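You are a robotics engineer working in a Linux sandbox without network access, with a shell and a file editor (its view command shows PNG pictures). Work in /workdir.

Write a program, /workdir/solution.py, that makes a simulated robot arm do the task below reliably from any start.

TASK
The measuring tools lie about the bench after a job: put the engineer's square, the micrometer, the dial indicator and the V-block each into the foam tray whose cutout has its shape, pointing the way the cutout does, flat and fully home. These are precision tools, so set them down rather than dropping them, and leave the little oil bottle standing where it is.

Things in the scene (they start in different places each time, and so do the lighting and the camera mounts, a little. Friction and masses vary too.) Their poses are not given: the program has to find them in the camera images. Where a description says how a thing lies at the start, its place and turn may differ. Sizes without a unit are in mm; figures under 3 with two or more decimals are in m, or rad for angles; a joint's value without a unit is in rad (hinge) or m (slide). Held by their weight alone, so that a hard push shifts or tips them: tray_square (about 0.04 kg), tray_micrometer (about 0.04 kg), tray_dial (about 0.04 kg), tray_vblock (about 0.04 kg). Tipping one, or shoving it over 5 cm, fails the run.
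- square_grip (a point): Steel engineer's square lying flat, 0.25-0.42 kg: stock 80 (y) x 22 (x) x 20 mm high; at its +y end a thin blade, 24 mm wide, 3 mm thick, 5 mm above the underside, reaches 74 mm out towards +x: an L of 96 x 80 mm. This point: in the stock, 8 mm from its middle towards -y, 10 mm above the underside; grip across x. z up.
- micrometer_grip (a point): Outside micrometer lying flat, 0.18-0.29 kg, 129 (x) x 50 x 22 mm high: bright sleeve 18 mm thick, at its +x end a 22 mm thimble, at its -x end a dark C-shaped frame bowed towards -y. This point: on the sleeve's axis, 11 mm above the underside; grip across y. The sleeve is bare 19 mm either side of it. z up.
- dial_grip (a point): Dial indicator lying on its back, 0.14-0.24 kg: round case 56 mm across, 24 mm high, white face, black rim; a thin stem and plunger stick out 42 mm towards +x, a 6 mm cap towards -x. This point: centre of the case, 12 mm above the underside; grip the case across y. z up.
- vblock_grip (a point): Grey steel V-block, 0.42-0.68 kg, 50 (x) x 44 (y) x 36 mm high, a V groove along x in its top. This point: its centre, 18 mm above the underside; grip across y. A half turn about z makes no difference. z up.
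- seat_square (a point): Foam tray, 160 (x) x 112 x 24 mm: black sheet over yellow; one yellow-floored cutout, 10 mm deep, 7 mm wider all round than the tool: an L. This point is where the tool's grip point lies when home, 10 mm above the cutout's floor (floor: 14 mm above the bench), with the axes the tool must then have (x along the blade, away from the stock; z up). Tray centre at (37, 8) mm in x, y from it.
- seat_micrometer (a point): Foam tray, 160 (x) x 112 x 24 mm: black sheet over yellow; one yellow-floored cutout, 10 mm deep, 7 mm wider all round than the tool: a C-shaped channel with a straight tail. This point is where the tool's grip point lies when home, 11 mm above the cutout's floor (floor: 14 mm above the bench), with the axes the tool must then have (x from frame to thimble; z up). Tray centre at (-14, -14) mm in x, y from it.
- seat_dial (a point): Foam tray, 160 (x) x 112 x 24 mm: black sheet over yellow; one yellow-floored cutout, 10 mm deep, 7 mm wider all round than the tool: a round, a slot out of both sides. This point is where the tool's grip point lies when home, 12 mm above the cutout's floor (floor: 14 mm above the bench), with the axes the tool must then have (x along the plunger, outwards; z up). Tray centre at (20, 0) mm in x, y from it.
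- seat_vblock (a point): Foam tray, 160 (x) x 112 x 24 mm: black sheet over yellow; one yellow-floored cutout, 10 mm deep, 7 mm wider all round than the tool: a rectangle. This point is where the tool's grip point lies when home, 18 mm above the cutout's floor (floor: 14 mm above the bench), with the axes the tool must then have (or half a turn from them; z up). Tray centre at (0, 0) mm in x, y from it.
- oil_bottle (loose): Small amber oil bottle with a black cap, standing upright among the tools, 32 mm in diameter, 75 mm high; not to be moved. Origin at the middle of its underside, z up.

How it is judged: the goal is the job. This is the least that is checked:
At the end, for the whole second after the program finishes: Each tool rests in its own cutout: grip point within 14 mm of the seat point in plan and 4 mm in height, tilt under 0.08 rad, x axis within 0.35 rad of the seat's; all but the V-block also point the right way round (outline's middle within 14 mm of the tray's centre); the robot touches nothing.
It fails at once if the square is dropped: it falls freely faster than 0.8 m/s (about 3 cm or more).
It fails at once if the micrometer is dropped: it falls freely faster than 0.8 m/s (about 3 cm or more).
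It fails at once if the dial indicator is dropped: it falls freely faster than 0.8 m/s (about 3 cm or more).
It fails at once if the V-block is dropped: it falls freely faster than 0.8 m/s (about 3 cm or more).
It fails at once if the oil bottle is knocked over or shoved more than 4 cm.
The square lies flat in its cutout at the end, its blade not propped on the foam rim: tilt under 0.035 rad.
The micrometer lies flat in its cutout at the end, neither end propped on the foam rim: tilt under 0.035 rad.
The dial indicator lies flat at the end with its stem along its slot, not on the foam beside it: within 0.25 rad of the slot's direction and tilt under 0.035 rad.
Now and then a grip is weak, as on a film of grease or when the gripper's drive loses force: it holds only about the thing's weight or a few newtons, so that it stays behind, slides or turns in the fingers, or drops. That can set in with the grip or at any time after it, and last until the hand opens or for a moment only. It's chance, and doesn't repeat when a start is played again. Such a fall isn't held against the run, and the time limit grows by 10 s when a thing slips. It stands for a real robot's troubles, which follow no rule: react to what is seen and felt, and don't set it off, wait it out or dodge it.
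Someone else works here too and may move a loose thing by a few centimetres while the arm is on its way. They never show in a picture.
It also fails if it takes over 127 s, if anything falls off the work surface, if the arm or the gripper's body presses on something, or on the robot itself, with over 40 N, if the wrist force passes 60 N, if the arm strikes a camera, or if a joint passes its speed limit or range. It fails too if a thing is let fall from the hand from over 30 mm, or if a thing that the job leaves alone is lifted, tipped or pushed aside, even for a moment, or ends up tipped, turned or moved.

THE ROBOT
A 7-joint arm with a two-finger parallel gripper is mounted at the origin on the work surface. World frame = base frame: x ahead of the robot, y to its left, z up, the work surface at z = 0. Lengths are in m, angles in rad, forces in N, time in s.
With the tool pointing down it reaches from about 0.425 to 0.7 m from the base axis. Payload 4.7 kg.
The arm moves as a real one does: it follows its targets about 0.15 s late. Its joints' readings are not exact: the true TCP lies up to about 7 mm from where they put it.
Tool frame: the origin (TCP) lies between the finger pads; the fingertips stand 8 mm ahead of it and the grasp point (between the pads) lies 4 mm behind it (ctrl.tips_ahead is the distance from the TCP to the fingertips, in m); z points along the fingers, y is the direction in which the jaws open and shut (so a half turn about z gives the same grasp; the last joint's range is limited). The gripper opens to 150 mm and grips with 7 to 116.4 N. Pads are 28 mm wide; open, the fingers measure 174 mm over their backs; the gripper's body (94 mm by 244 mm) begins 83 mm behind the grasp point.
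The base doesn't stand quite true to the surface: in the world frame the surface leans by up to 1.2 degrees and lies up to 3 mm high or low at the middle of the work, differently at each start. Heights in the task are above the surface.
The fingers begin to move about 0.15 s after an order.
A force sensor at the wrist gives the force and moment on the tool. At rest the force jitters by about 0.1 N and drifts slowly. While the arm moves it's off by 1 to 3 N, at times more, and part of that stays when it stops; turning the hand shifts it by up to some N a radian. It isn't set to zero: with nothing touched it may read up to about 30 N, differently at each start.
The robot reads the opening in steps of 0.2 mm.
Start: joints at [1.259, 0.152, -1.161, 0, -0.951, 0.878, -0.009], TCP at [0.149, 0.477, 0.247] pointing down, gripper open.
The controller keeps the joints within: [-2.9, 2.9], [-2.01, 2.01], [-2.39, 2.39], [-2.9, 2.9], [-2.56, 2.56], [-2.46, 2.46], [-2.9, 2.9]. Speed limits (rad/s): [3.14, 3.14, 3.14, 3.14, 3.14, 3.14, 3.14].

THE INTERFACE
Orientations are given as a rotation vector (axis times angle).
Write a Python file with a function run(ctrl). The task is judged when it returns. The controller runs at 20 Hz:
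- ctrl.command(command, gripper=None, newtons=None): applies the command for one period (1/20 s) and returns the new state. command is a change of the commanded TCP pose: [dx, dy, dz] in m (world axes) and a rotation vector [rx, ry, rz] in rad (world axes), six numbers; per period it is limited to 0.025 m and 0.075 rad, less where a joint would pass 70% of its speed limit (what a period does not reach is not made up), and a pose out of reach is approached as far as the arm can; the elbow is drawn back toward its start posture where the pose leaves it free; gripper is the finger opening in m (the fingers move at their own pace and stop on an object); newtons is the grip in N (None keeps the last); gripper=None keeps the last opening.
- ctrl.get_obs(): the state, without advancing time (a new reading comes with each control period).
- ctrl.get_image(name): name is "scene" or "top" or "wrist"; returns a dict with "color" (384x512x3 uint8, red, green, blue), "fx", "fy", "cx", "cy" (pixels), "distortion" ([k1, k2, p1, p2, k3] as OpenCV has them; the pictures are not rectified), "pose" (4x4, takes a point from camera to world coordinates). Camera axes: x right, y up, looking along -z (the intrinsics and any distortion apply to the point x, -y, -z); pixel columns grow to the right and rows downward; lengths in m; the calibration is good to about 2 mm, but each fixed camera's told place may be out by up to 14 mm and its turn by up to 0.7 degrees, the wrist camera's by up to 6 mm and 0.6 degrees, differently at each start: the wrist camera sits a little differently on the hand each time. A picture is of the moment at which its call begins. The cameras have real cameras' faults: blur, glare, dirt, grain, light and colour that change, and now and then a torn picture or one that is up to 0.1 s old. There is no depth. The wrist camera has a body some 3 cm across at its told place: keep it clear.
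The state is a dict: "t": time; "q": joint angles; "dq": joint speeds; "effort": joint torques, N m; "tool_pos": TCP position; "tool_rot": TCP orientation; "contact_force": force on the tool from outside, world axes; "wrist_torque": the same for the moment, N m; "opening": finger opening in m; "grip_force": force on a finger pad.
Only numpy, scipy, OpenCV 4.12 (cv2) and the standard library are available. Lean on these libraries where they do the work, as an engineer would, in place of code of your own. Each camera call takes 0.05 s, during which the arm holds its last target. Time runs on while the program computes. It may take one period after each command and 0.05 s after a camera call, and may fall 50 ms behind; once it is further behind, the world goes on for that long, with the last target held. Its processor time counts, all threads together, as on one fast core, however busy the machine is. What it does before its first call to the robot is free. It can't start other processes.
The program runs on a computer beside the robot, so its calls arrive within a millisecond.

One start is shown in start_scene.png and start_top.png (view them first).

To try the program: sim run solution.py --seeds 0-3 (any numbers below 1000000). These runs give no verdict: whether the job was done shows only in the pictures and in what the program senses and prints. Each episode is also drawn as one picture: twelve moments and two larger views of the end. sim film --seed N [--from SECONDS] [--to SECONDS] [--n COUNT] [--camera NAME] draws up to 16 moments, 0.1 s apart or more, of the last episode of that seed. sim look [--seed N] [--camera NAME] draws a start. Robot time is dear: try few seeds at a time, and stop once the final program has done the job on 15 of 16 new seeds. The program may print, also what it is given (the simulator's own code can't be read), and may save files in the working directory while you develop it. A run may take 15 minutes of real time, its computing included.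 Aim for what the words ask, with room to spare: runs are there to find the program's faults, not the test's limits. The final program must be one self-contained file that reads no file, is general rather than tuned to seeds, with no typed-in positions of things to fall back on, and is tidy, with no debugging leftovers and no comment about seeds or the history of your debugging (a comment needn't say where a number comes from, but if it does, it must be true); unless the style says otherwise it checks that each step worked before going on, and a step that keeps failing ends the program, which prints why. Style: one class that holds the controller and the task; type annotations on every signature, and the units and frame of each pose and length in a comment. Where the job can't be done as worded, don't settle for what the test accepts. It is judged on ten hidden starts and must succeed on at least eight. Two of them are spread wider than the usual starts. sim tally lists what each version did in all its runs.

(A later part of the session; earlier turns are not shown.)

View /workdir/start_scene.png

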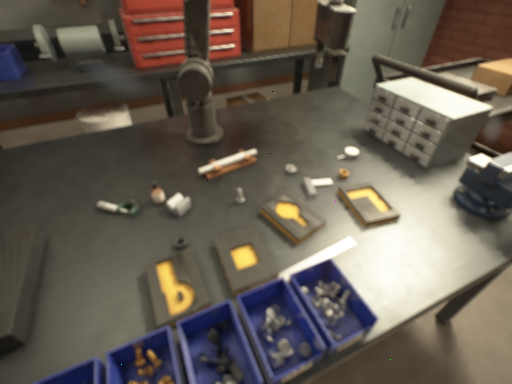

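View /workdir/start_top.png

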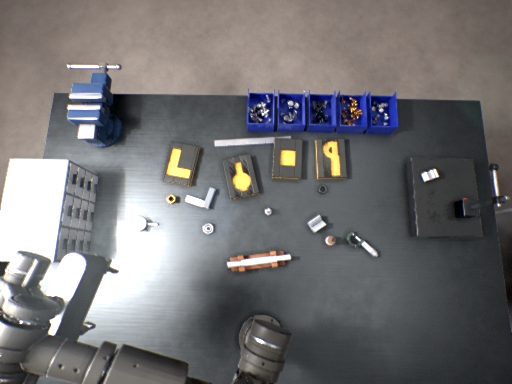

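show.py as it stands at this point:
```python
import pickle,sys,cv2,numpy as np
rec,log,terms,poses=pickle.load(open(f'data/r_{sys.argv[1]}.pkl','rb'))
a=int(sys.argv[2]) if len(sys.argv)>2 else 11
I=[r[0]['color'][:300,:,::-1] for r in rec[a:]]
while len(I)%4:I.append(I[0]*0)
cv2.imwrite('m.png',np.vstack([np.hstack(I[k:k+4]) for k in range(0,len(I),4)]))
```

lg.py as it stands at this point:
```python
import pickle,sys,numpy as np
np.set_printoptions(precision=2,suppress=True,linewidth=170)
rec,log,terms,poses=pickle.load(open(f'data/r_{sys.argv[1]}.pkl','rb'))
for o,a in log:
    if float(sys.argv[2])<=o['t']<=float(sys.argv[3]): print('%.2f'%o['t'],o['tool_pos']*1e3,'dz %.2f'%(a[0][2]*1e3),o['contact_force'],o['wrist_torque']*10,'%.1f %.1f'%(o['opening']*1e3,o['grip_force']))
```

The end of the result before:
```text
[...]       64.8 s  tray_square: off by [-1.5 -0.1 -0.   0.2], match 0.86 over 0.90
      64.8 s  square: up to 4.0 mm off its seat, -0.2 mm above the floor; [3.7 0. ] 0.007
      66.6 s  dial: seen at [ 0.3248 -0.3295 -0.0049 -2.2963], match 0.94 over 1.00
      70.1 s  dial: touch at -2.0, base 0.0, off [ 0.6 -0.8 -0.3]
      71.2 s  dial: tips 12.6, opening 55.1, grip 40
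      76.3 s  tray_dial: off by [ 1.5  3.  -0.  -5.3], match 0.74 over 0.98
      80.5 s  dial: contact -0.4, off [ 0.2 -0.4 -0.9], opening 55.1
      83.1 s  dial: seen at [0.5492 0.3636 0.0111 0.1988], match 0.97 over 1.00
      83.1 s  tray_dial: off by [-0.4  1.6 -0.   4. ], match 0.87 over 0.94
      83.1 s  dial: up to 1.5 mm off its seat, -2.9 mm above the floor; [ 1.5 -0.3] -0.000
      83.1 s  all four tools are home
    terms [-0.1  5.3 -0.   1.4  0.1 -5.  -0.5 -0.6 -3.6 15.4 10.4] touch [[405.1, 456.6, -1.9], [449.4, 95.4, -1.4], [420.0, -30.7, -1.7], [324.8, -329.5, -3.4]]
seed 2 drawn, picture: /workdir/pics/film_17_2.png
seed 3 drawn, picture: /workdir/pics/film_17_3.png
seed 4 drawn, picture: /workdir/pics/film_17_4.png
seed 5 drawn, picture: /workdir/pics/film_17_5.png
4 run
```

```bash
cd /workdir; python3 show.py 610138 22; cp m.png m2.png; python3 -c "
import cv2,numpy as np
cv2.imwrite('m.png',np.vstack([np.hstack([cv2.imread(f'pics/film_17_{s}.png')[675:] for s in p]) for p in [(2,3),(4,5)]]))"; python3 lg.py 610138 64.2 65.4;  python3 lg.py 804895 22.2 25.5
```

View /workdir/m.png

View /workdir/m2.png

```text
64.23 [468.52 216.71  33.85] dz -0.70 [ -1.7   -0.96 -14.72] [ 2.66  0.   -0.25] 16.9 40.0
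64.28 [468.52 216.7   33.15] dz -0.70 [ -1.42  -0.83 -14.82] [ 2.66  0.   -0.33] 16.9 40.0
64.33 [468.52 216.7   32.45] dz -0.70 [ -1.39  -0.74 -14.92] [ 2.67 -0.   -0.28] 16.9 40.0
64.38 [468.52 216.7   31.75] dz -0.70 [ -1.52  -1.18 -14.9 ] [ 2.65  0.04 -0.26] 16.9 40.0
64.43 [468.52 216.7   31.05] dz -0.70 [ -1.23  -1.06 -14.52] [ 2.66  0.06 -0.3 ] 16.9 40.0
64.48 [468.53 216.7   30.88] dz -0.70 [ -1.31  -1.04 -12.02] [ 2.57  0.46 -0.29] 16.9 40.6
64.53 [468.55 216.71  30.76] dz -0.70 [-2.49 -1.65 -6.14] [ 0.93  2.76 -0.31] 16.9 43.9
64.58 [468.59 216.72  30.7 ] dz 2.94 [-3.45 -1.58 -2.31] [-0.55  4.09 -0.33] 16.9 45.7
64.63 [468.61 216.72  30.69] dz 0.00 [-3.39 -1.56 -2.5 ] [-0.51  3.92 -0.32] 16.9 45.6
64.68 [468.61 216.72  30.69] dz 0.00 [-3.21 -1.75 -2.62] [-0.3   4.1  -0.18] 16.9 45.7
64.73 [468.61 216.72  30.69] dz 0.00 [-3.31 -1.68 -2.44] [-0.5   4.01 -0.25] 16.9 45.7
64.78 [468.61 216.72  30.69] dz 0.00 [-3.35 -1.5  -2.46] [-0.55  4.04 -0.31] 16.9 45.7
64.83 [468.61 216.72  30.69] dz 0.00 [-3.21 -1.74 -2.28] [-0.49  4.12 -0.23] 16.9 45.7
64.88 [469.19 217.39  30.78] dz 0.00 [-1.55  0.71 -3.65] [ 5.37  0.83 -0.06] 21.1 4.1
64.93 [469.56 217.25  30.78] dz 0.00 [-1.75 -0.15 -3.75] [ 4.8   0.46 -0.15] 23.7 4.1
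64.98 [469.59 217.31  30.78] dz 0.00 [-1.5   0.14 -4.22] [ 4.08 -0.03 -0.23] 24.6 4.1
65.03 [469.6  217.4   30.79] dz 0.00 [-2.23  1.22 -3.86] [ 6.53  1.   -0.12] 24.8 4.1
65.08 [469.62 217.36  30.79] dz 0.73 [-1.87  0.83 -3.86] [ 5.55  0.58 -0.05] 24.9 4.1
65.13 [469.61 217.38  30.78] dz 3.11 [-1.91  0.48 -3.86] [ 5.74  0.67 -0.  ] 24.9 4.2
65.18 [469.61 217.38  30.78] dz 6.81 [-1.86  0.47 -3.98] [ 5.44  0.52 -0.01] 24.9 4.2
65.23 [469.74 217.46  30.82] dz 10.50 [-1.74  0.88 -5.73] [ 5.48  0.64 -0.02] 26.9 3.5
65.28 [469.5  217.07  31.74] dz 12.88 [  1.17   0.59 -16.48] [ 4.5  -3.55 -0.34] 27.7 0.0
65.33 [466.29 215.55  37.46] dz 13.61 [ -2.92  -0.77 -17.19] [ 2.84 -0.11 -0.31] 27.8 0.0
65.38 [463.47 214.31  48.76] dz 12.88 [ -5.98  -4.31 -12.82] [ 1.46  2.75 -0.26] 28.0 0.0
22.22 [405.79 455.87  11.71] dz -1.00 [  1.74 -15.87  -2.4 ] [-10.71  -1.59   2.68] 28.0 0.0
22.27 [405.79 455.86  11.01] dz -1.00 [  1.38 -15.47   4.07] [-12.01  -1.24   2.78] 28.0 4.0
22.32 [405.94 456.    10.98] dz 2.78 [  1.02 -15.78   6.01] [-11.67  -1.6    2.74] 28.0 3.9
22.37 [405.96 456.01  10.96] dz 0.00 [  1.5  -15.83   4.58] [-11.45  -2.29   2.6 ] 28.0 3.2
22.42 [405.95 456.01  10.97] dz 0.00 [  1.51 -15.87   5.03] [-11.79  -1.7    2.85] 28.0 3.5
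22.47 [405.94 456.01  10.95] dz 0.68 [  1.48 -15.69   5.51] [-11.36  -2.38   2.73] 28.0 4.1
22.52 [405.95 456.01  10.98] dz 2.44 [  1.35 -16.15   4.08] [-11.67  -1.71   2.73] 28.0 3.0
22.57 [405.94 456.    10.95] dz 3.54 [  1.3  -15.86   5.98] [-11.59  -2.16   2.82] 28.0 4.4
22.62 [405.94 456.01  10.97] dz 2.44 [  1.06 -15.83   4.49] [-11.69  -1.77   2.82] 28.0 3.1
22.67 [405.94 456.    10.96] dz 0.68 [  1.42 -15.37   5.57] [-11.33  -2.31   2.84] 28.0 4.1
22.72 [405.94 456.    11.  ] dz 0.00 [  1.44 -15.72   2.06] [-10.94  -2.13   2.79] 28.0 2.0
22.77 [405.91 455.97  11.05] dz 0.00 [  2.58 -14.54  -1.  ] [-8.71 -3.47  3.01] 28.0 0.5
22.82 [404.77 454.77  11.12] dz 0.65 [  1.03 -15.97  -2.96] [-10.87  -1.51   2.81] 28.0 0.0
22.87 [403.29 453.39  11.83] dz 2.36 [  1.04 -16.8   -3.44] [-11.3   -1.64   2.72] 28.0 0.0
22.92 [402.45 452.91  13.69] dz 3.41 [  0.38 -16.1   -3.08] [-11.29  -1.11   2.94] 28.0 0.0
22.97 [402.52 453.28  16.63] dz 2.36 [  0.78 -16.03  -3.58] [-10.97  -1.33   2.78] 28.0 0.0
23.02 [403.2  454.39  20.47] dz 0.65 [  1.68 -15.92  -3.12] [-10.57  -1.59   2.8 ] 28.0 0.0
23.07 [403.98 455.63  24.37] dz 0.00 [  1.77 -15.84  -2.56] [-10.72  -1.6    2.81] 28.0 0.0
23.12 [404.69 456.62  27.18] dz 0.00 [  1.18 -15.94  -1.13] [-10.59  -1.44   2.88] 28.0 0.0
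23.17 [405.14 457.19  28.54] dz 0.00 [  1.01 -16.11  -1.93] [-10.7   -1.59   2.91] 28.0 0.0
23.22 [405.22 457.3   28.98] dz 0.00 [  1.17 -15.86  -1.97] [-10.63  -1.74   2.71] 28.0 0.0
23.27 [404.95 457.01  29.12] dz 0.00 [  0.78 -16.17  -2.33] [-10.8   -1.39   2.78] 28.0 0.0
23.32 [404.75 456.8   29.2 ] dz 0.00 [  0.8  -15.86  -2.4 ] [-10.86  -1.36   2.81] 28.0 0.0
23.37 [404.71 456.76  29.32] dz -0.60 [  0.88 -16.19  -2.27] [-10.77  -1.28   2.88] 28.0 0.0
23.42 [404.76 456.8   29.43] dz -2.18 [  1.15 -15.97  -2.14] [-10.69  -1.47   2.83] 28.0 0.0
23.47 [404.72 456.77  29.38] dz -3.15 [  1.4  -15.93  -2.14] [-10.71  -1.31   2.88] 28.0 0.0
23.52 [404.75 456.7   29.33] dz -2.18 [  0.61 -15.37  -2.36] [-10.43  -1.01   2.92] 28.0 0.0
23.57 [405.12 456.6   29.39] dz -0.60 [  0.7  -16.32  -2.32] [-11.16  -1.18   2.82] 28.0 0.0
23.62 [405.82 457.13  29.35] dz 0.00 [  0.58 -16.48  -2.89] [-11.12  -1.52   2.91] 28.0 0.0
23.67 [406.67 458.15  29.36] dz 0.00 [  0.53 -16.02  -2.91] [-10.77  -1.33   2.85] 28.0 0.0
23.72 [407.43 458.89  28.84] dz 0.00 [  0.61 -16.04  -1.99] [-10.63  -1.43   2.94] 28.0 0.0
23.77 [407.59 459.05  27.41] dz 0.00 [  1.53 -15.99  -2.95] [-10.92  -1.82   2.72] 28.0 0.0
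23.82 [407.09 458.57  25.97] dz 0.00 [  1.04 -16.13  -3.37] [-11.1   -1.3    2.86] 28.0 0.0
23.87 [406.56 457.93  24.84] dz 0.00 [  0.85 -16.36  -2.75] [-11.26  -1.34   2.77] 28.0 0.0
23.92 [406.22 457.59  23.95] dz 0.00 [  1.16 -15.81  -2.39] [-10.95  -1.48   2.69] 28.0 0.0
23.97 [405.95 457.32  23.27] dz 0.00 [  0.81 -16.18  -2.46] [-10.92  -1.31   2.86] 28.0 0.0
24.02 [405.78 457.07  22.73] dz 0.00 [  1.1  -16.44  -2.33] [-10.92  -1.35   2.74] 28.0 0.0
24.07 [405.59 456.93  22.32] dz 0.00 [  1.03 -16.34  -2.68] [-11.07  -1.31   2.84] 28.0 0.0
24.12 [405.48 456.8   22.01] dz 0.00 [  1.13 -16.64  -2.51] [-10.95  -1.29   2.91] 28.0 0.0
24.17 [405.42 456.69  21.79] dz 0.00 [  0.94 -16.36  -2.32] [-11.05  -1.35   2.97] 28.0 0.0
24.22 [405.33 456.65  21.63] dz 0.00 [  0.87 -16.23  -2.22] [-10.92  -1.27   2.91] 28.0 0.0
24.27 [405.3  456.58  21.51] dz 0.00 [  0.98 -16.52  -2.35] [-11.03  -1.32   2.87] 28.0 0.0
24.32 [405.27 456.54  21.43] dz 0.00 [  1.12 -16.35  -2.49] [-11.02  -1.44   2.91] 28.0 0.0
24.37 [405.23 456.53  21.37] dz 0.00 [  0.99 -16.56  -2.46] [-10.86  -1.26   2.9 ] 23.3 0.0
24.42 [404.95 456.16  21.36] dz 0.00 [  0.5  -16.22  -2.07] [-10.31  -0.31   2.8 ] 16.6 39.8
24.47 [404.94 456.19  21.37] dz 0.00 [  1.04 -16.34  -1.97] [-11.47  -1.48   2.93] 16.4 39.6
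24.52 [404.94 456.18  21.37] dz 0.08 [  0.75 -16.49  -2.  ] [-11.09  -1.19   2.94] 16.4 39.6
24.57 [404.94 456.18  21.37] dz 0.39 [  0.95 -16.29  -2.24] [-11.11  -1.25   2.9 ] 16.4 39.6
24.62 [404.94 456.18  21.37] dz 1.00 [  0.95 -16.31  -2.21] [-11.28  -1.54   2.86] 16.4 39.6
24.67 [404.94 456.18  21.37] dz 1.92 [  0.92 -16.2   -2.15] [-11.    -1.23   2.81] 16.4 39.6
24.72 [404.94 456.18  21.37] dz 3.06 [  0.95 -16.16  -1.91] [-11.26  -1.28   2.78] 16.4 39.6
24.77 [404.97 456.15  21.37] dz 4.29 [  0.19 -15.52  -1.99] [-9.84  0.03  2.84] 16.4 39.6
24.82 [405.07 456.02  21.37] dz 5.43 [  0.95 -15.64  -2.03] [-9.68 -0.67  2.8 ] 16.4 39.6
24.87 [404.05 454.53  21.9 ] dz 6.35 [  2.42 -15.53  -6.84] [-9.36 -3.01  2.66] 16.4 39.4
24.92 [401.82 451.76  25.  ] dz 6.96 [  0.65 -16.25  -7.32] [-11.07  -1.51   2.85] 16.4 39.4
24.97 [400.37 450.    31.46] dz 7.26 [  0.7  -16.99  -4.75] [-11.68  -0.89   2.97] 16.4 39.4
25.02 [401.37 450.94  39.6 ] dz 7.35 [  0.54 -16.89  -4.31] [-11.41  -1.23   2.91] 16.4 39.4
25.07 [403.87 453.47  48.4 ] dz 7.35 [  1.59 -15.34  -5.07] [-10.78  -2.25   2.71] 16.4 39.4
25.12 [406.49 456.13  57.16] dz 7.35 [  2.72 -15.03  -2.99] [-8.96 -3.14  2.65] 16.4 39.4
25.17 [407.38 456.93  65.71] dz 7.26 [  2.81 -16.01  -4.56] [-9.46 -3.28  2.62] 16.4 39.4
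25.22 [406.76 456.12  73.58] dz 6.96 [  1.28 -17.29  -3.68] [-11.16  -1.5    2.77] 16.4 39.4
25.27 [406.41 455.63  80.92] dz 6.35 [  1.46 -16.01  -4.24] [-10.82  -1.45   2.89] 16.4 39.4
25.32 [406.35 455.42  88.13] dz 5.43 [  1.28 -16.22  -4.57] [-10.87  -1.5    2.87] 16.4 39.4
25.37 [406.46 455.4   95.07] dz 4.29 [  1.39 -15.75  -3.44] [-10.5   -1.77   2.65] 16.4 39.4
25.42 [406.59 455.41 101.29] dz 3.06 [  0.92 -15.32  -2.93] [-10.65  -1.79   2.83] 16.4 39.4
25.47 [406.63 455.35 106.46] dz 1.92 [  2.03 -15.97  -3.77] [-10.55  -1.94   2.68] 16.4 39.4
```

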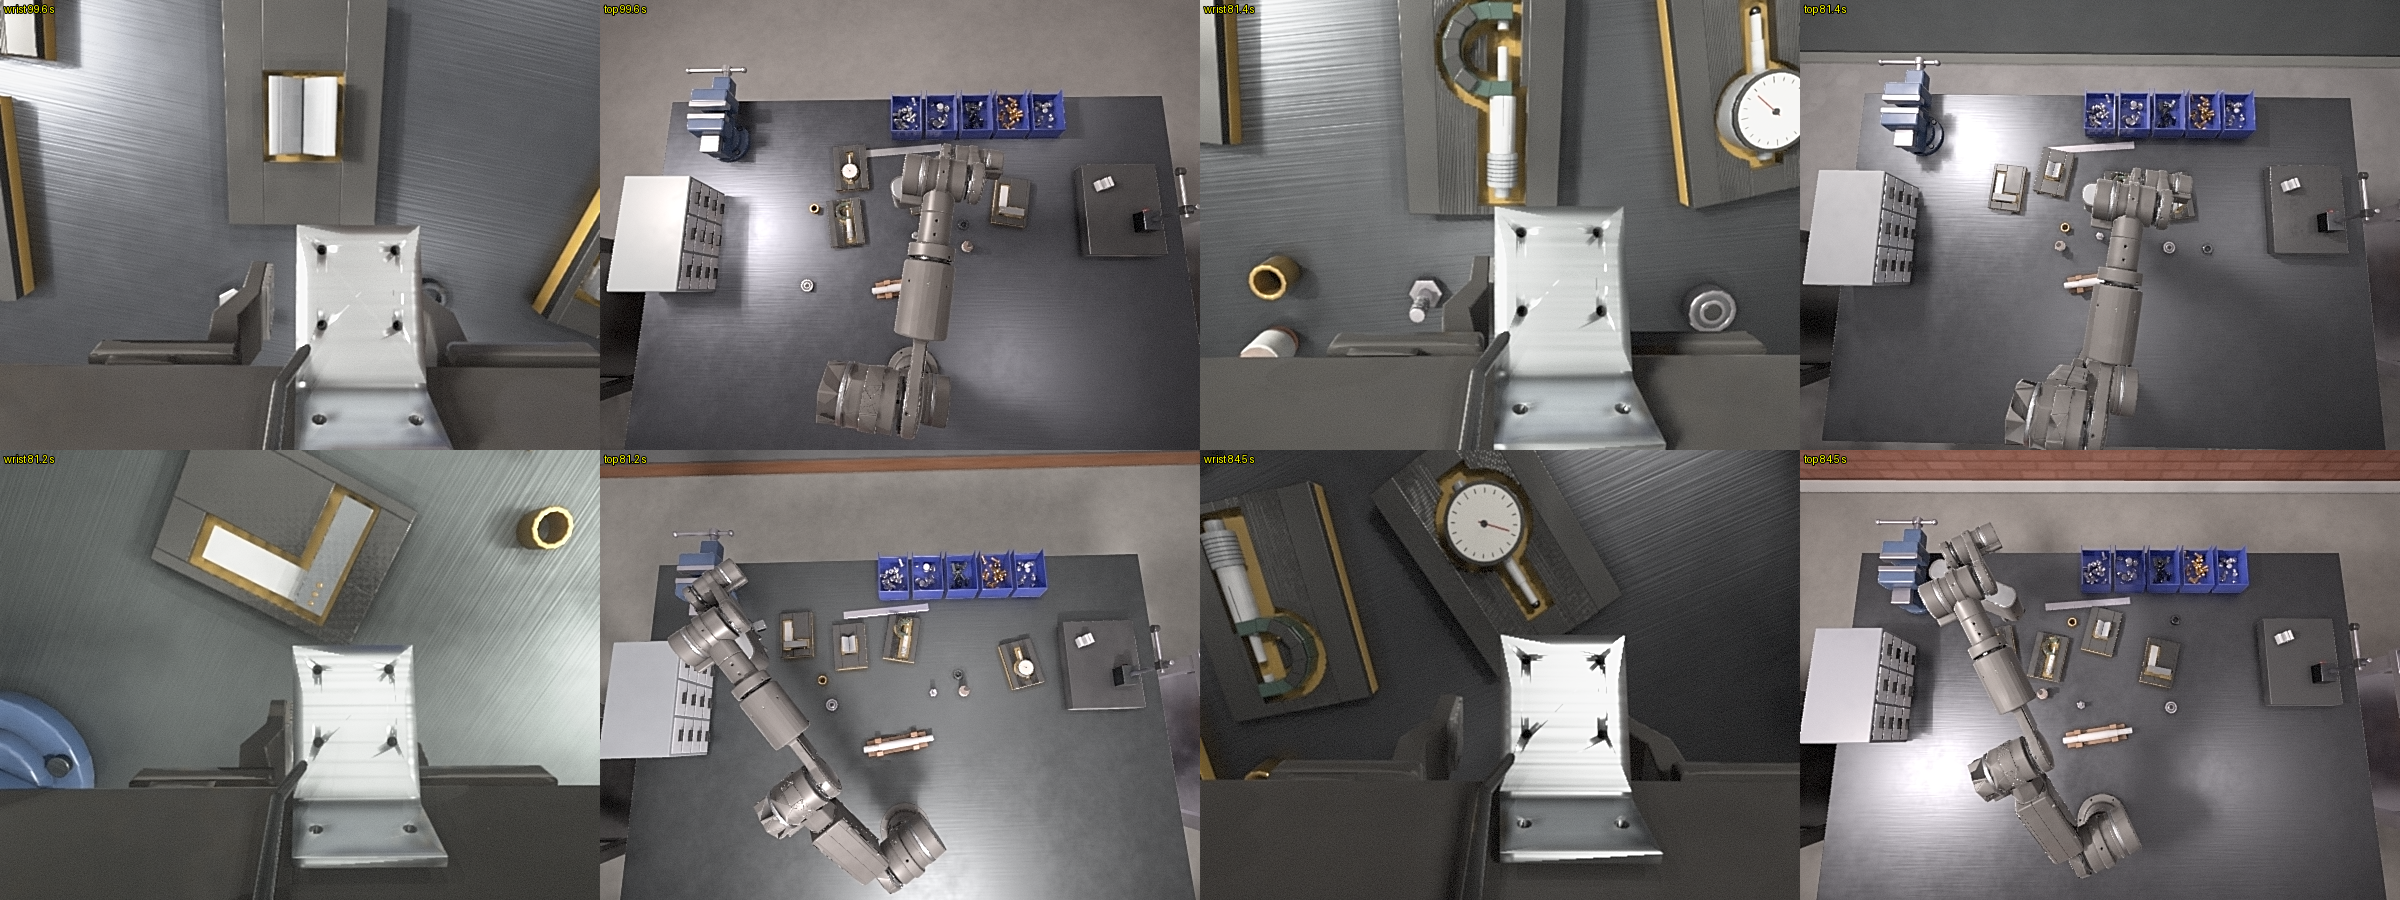

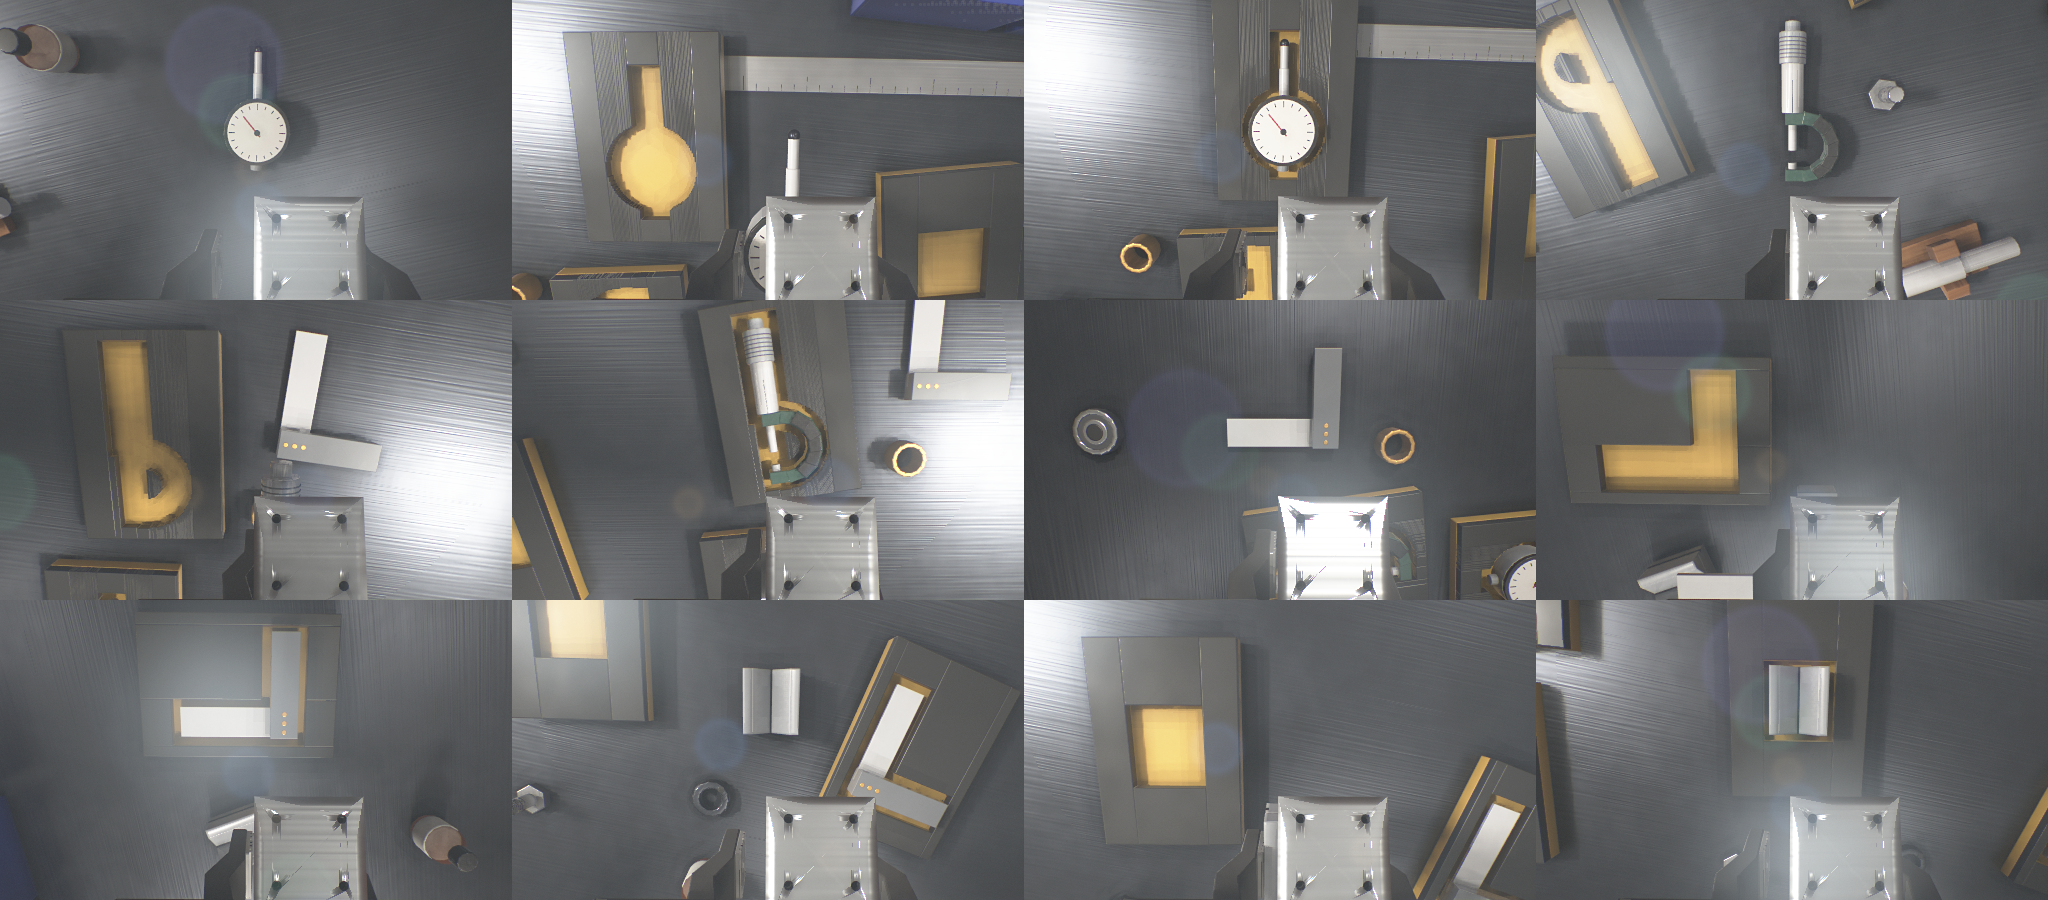

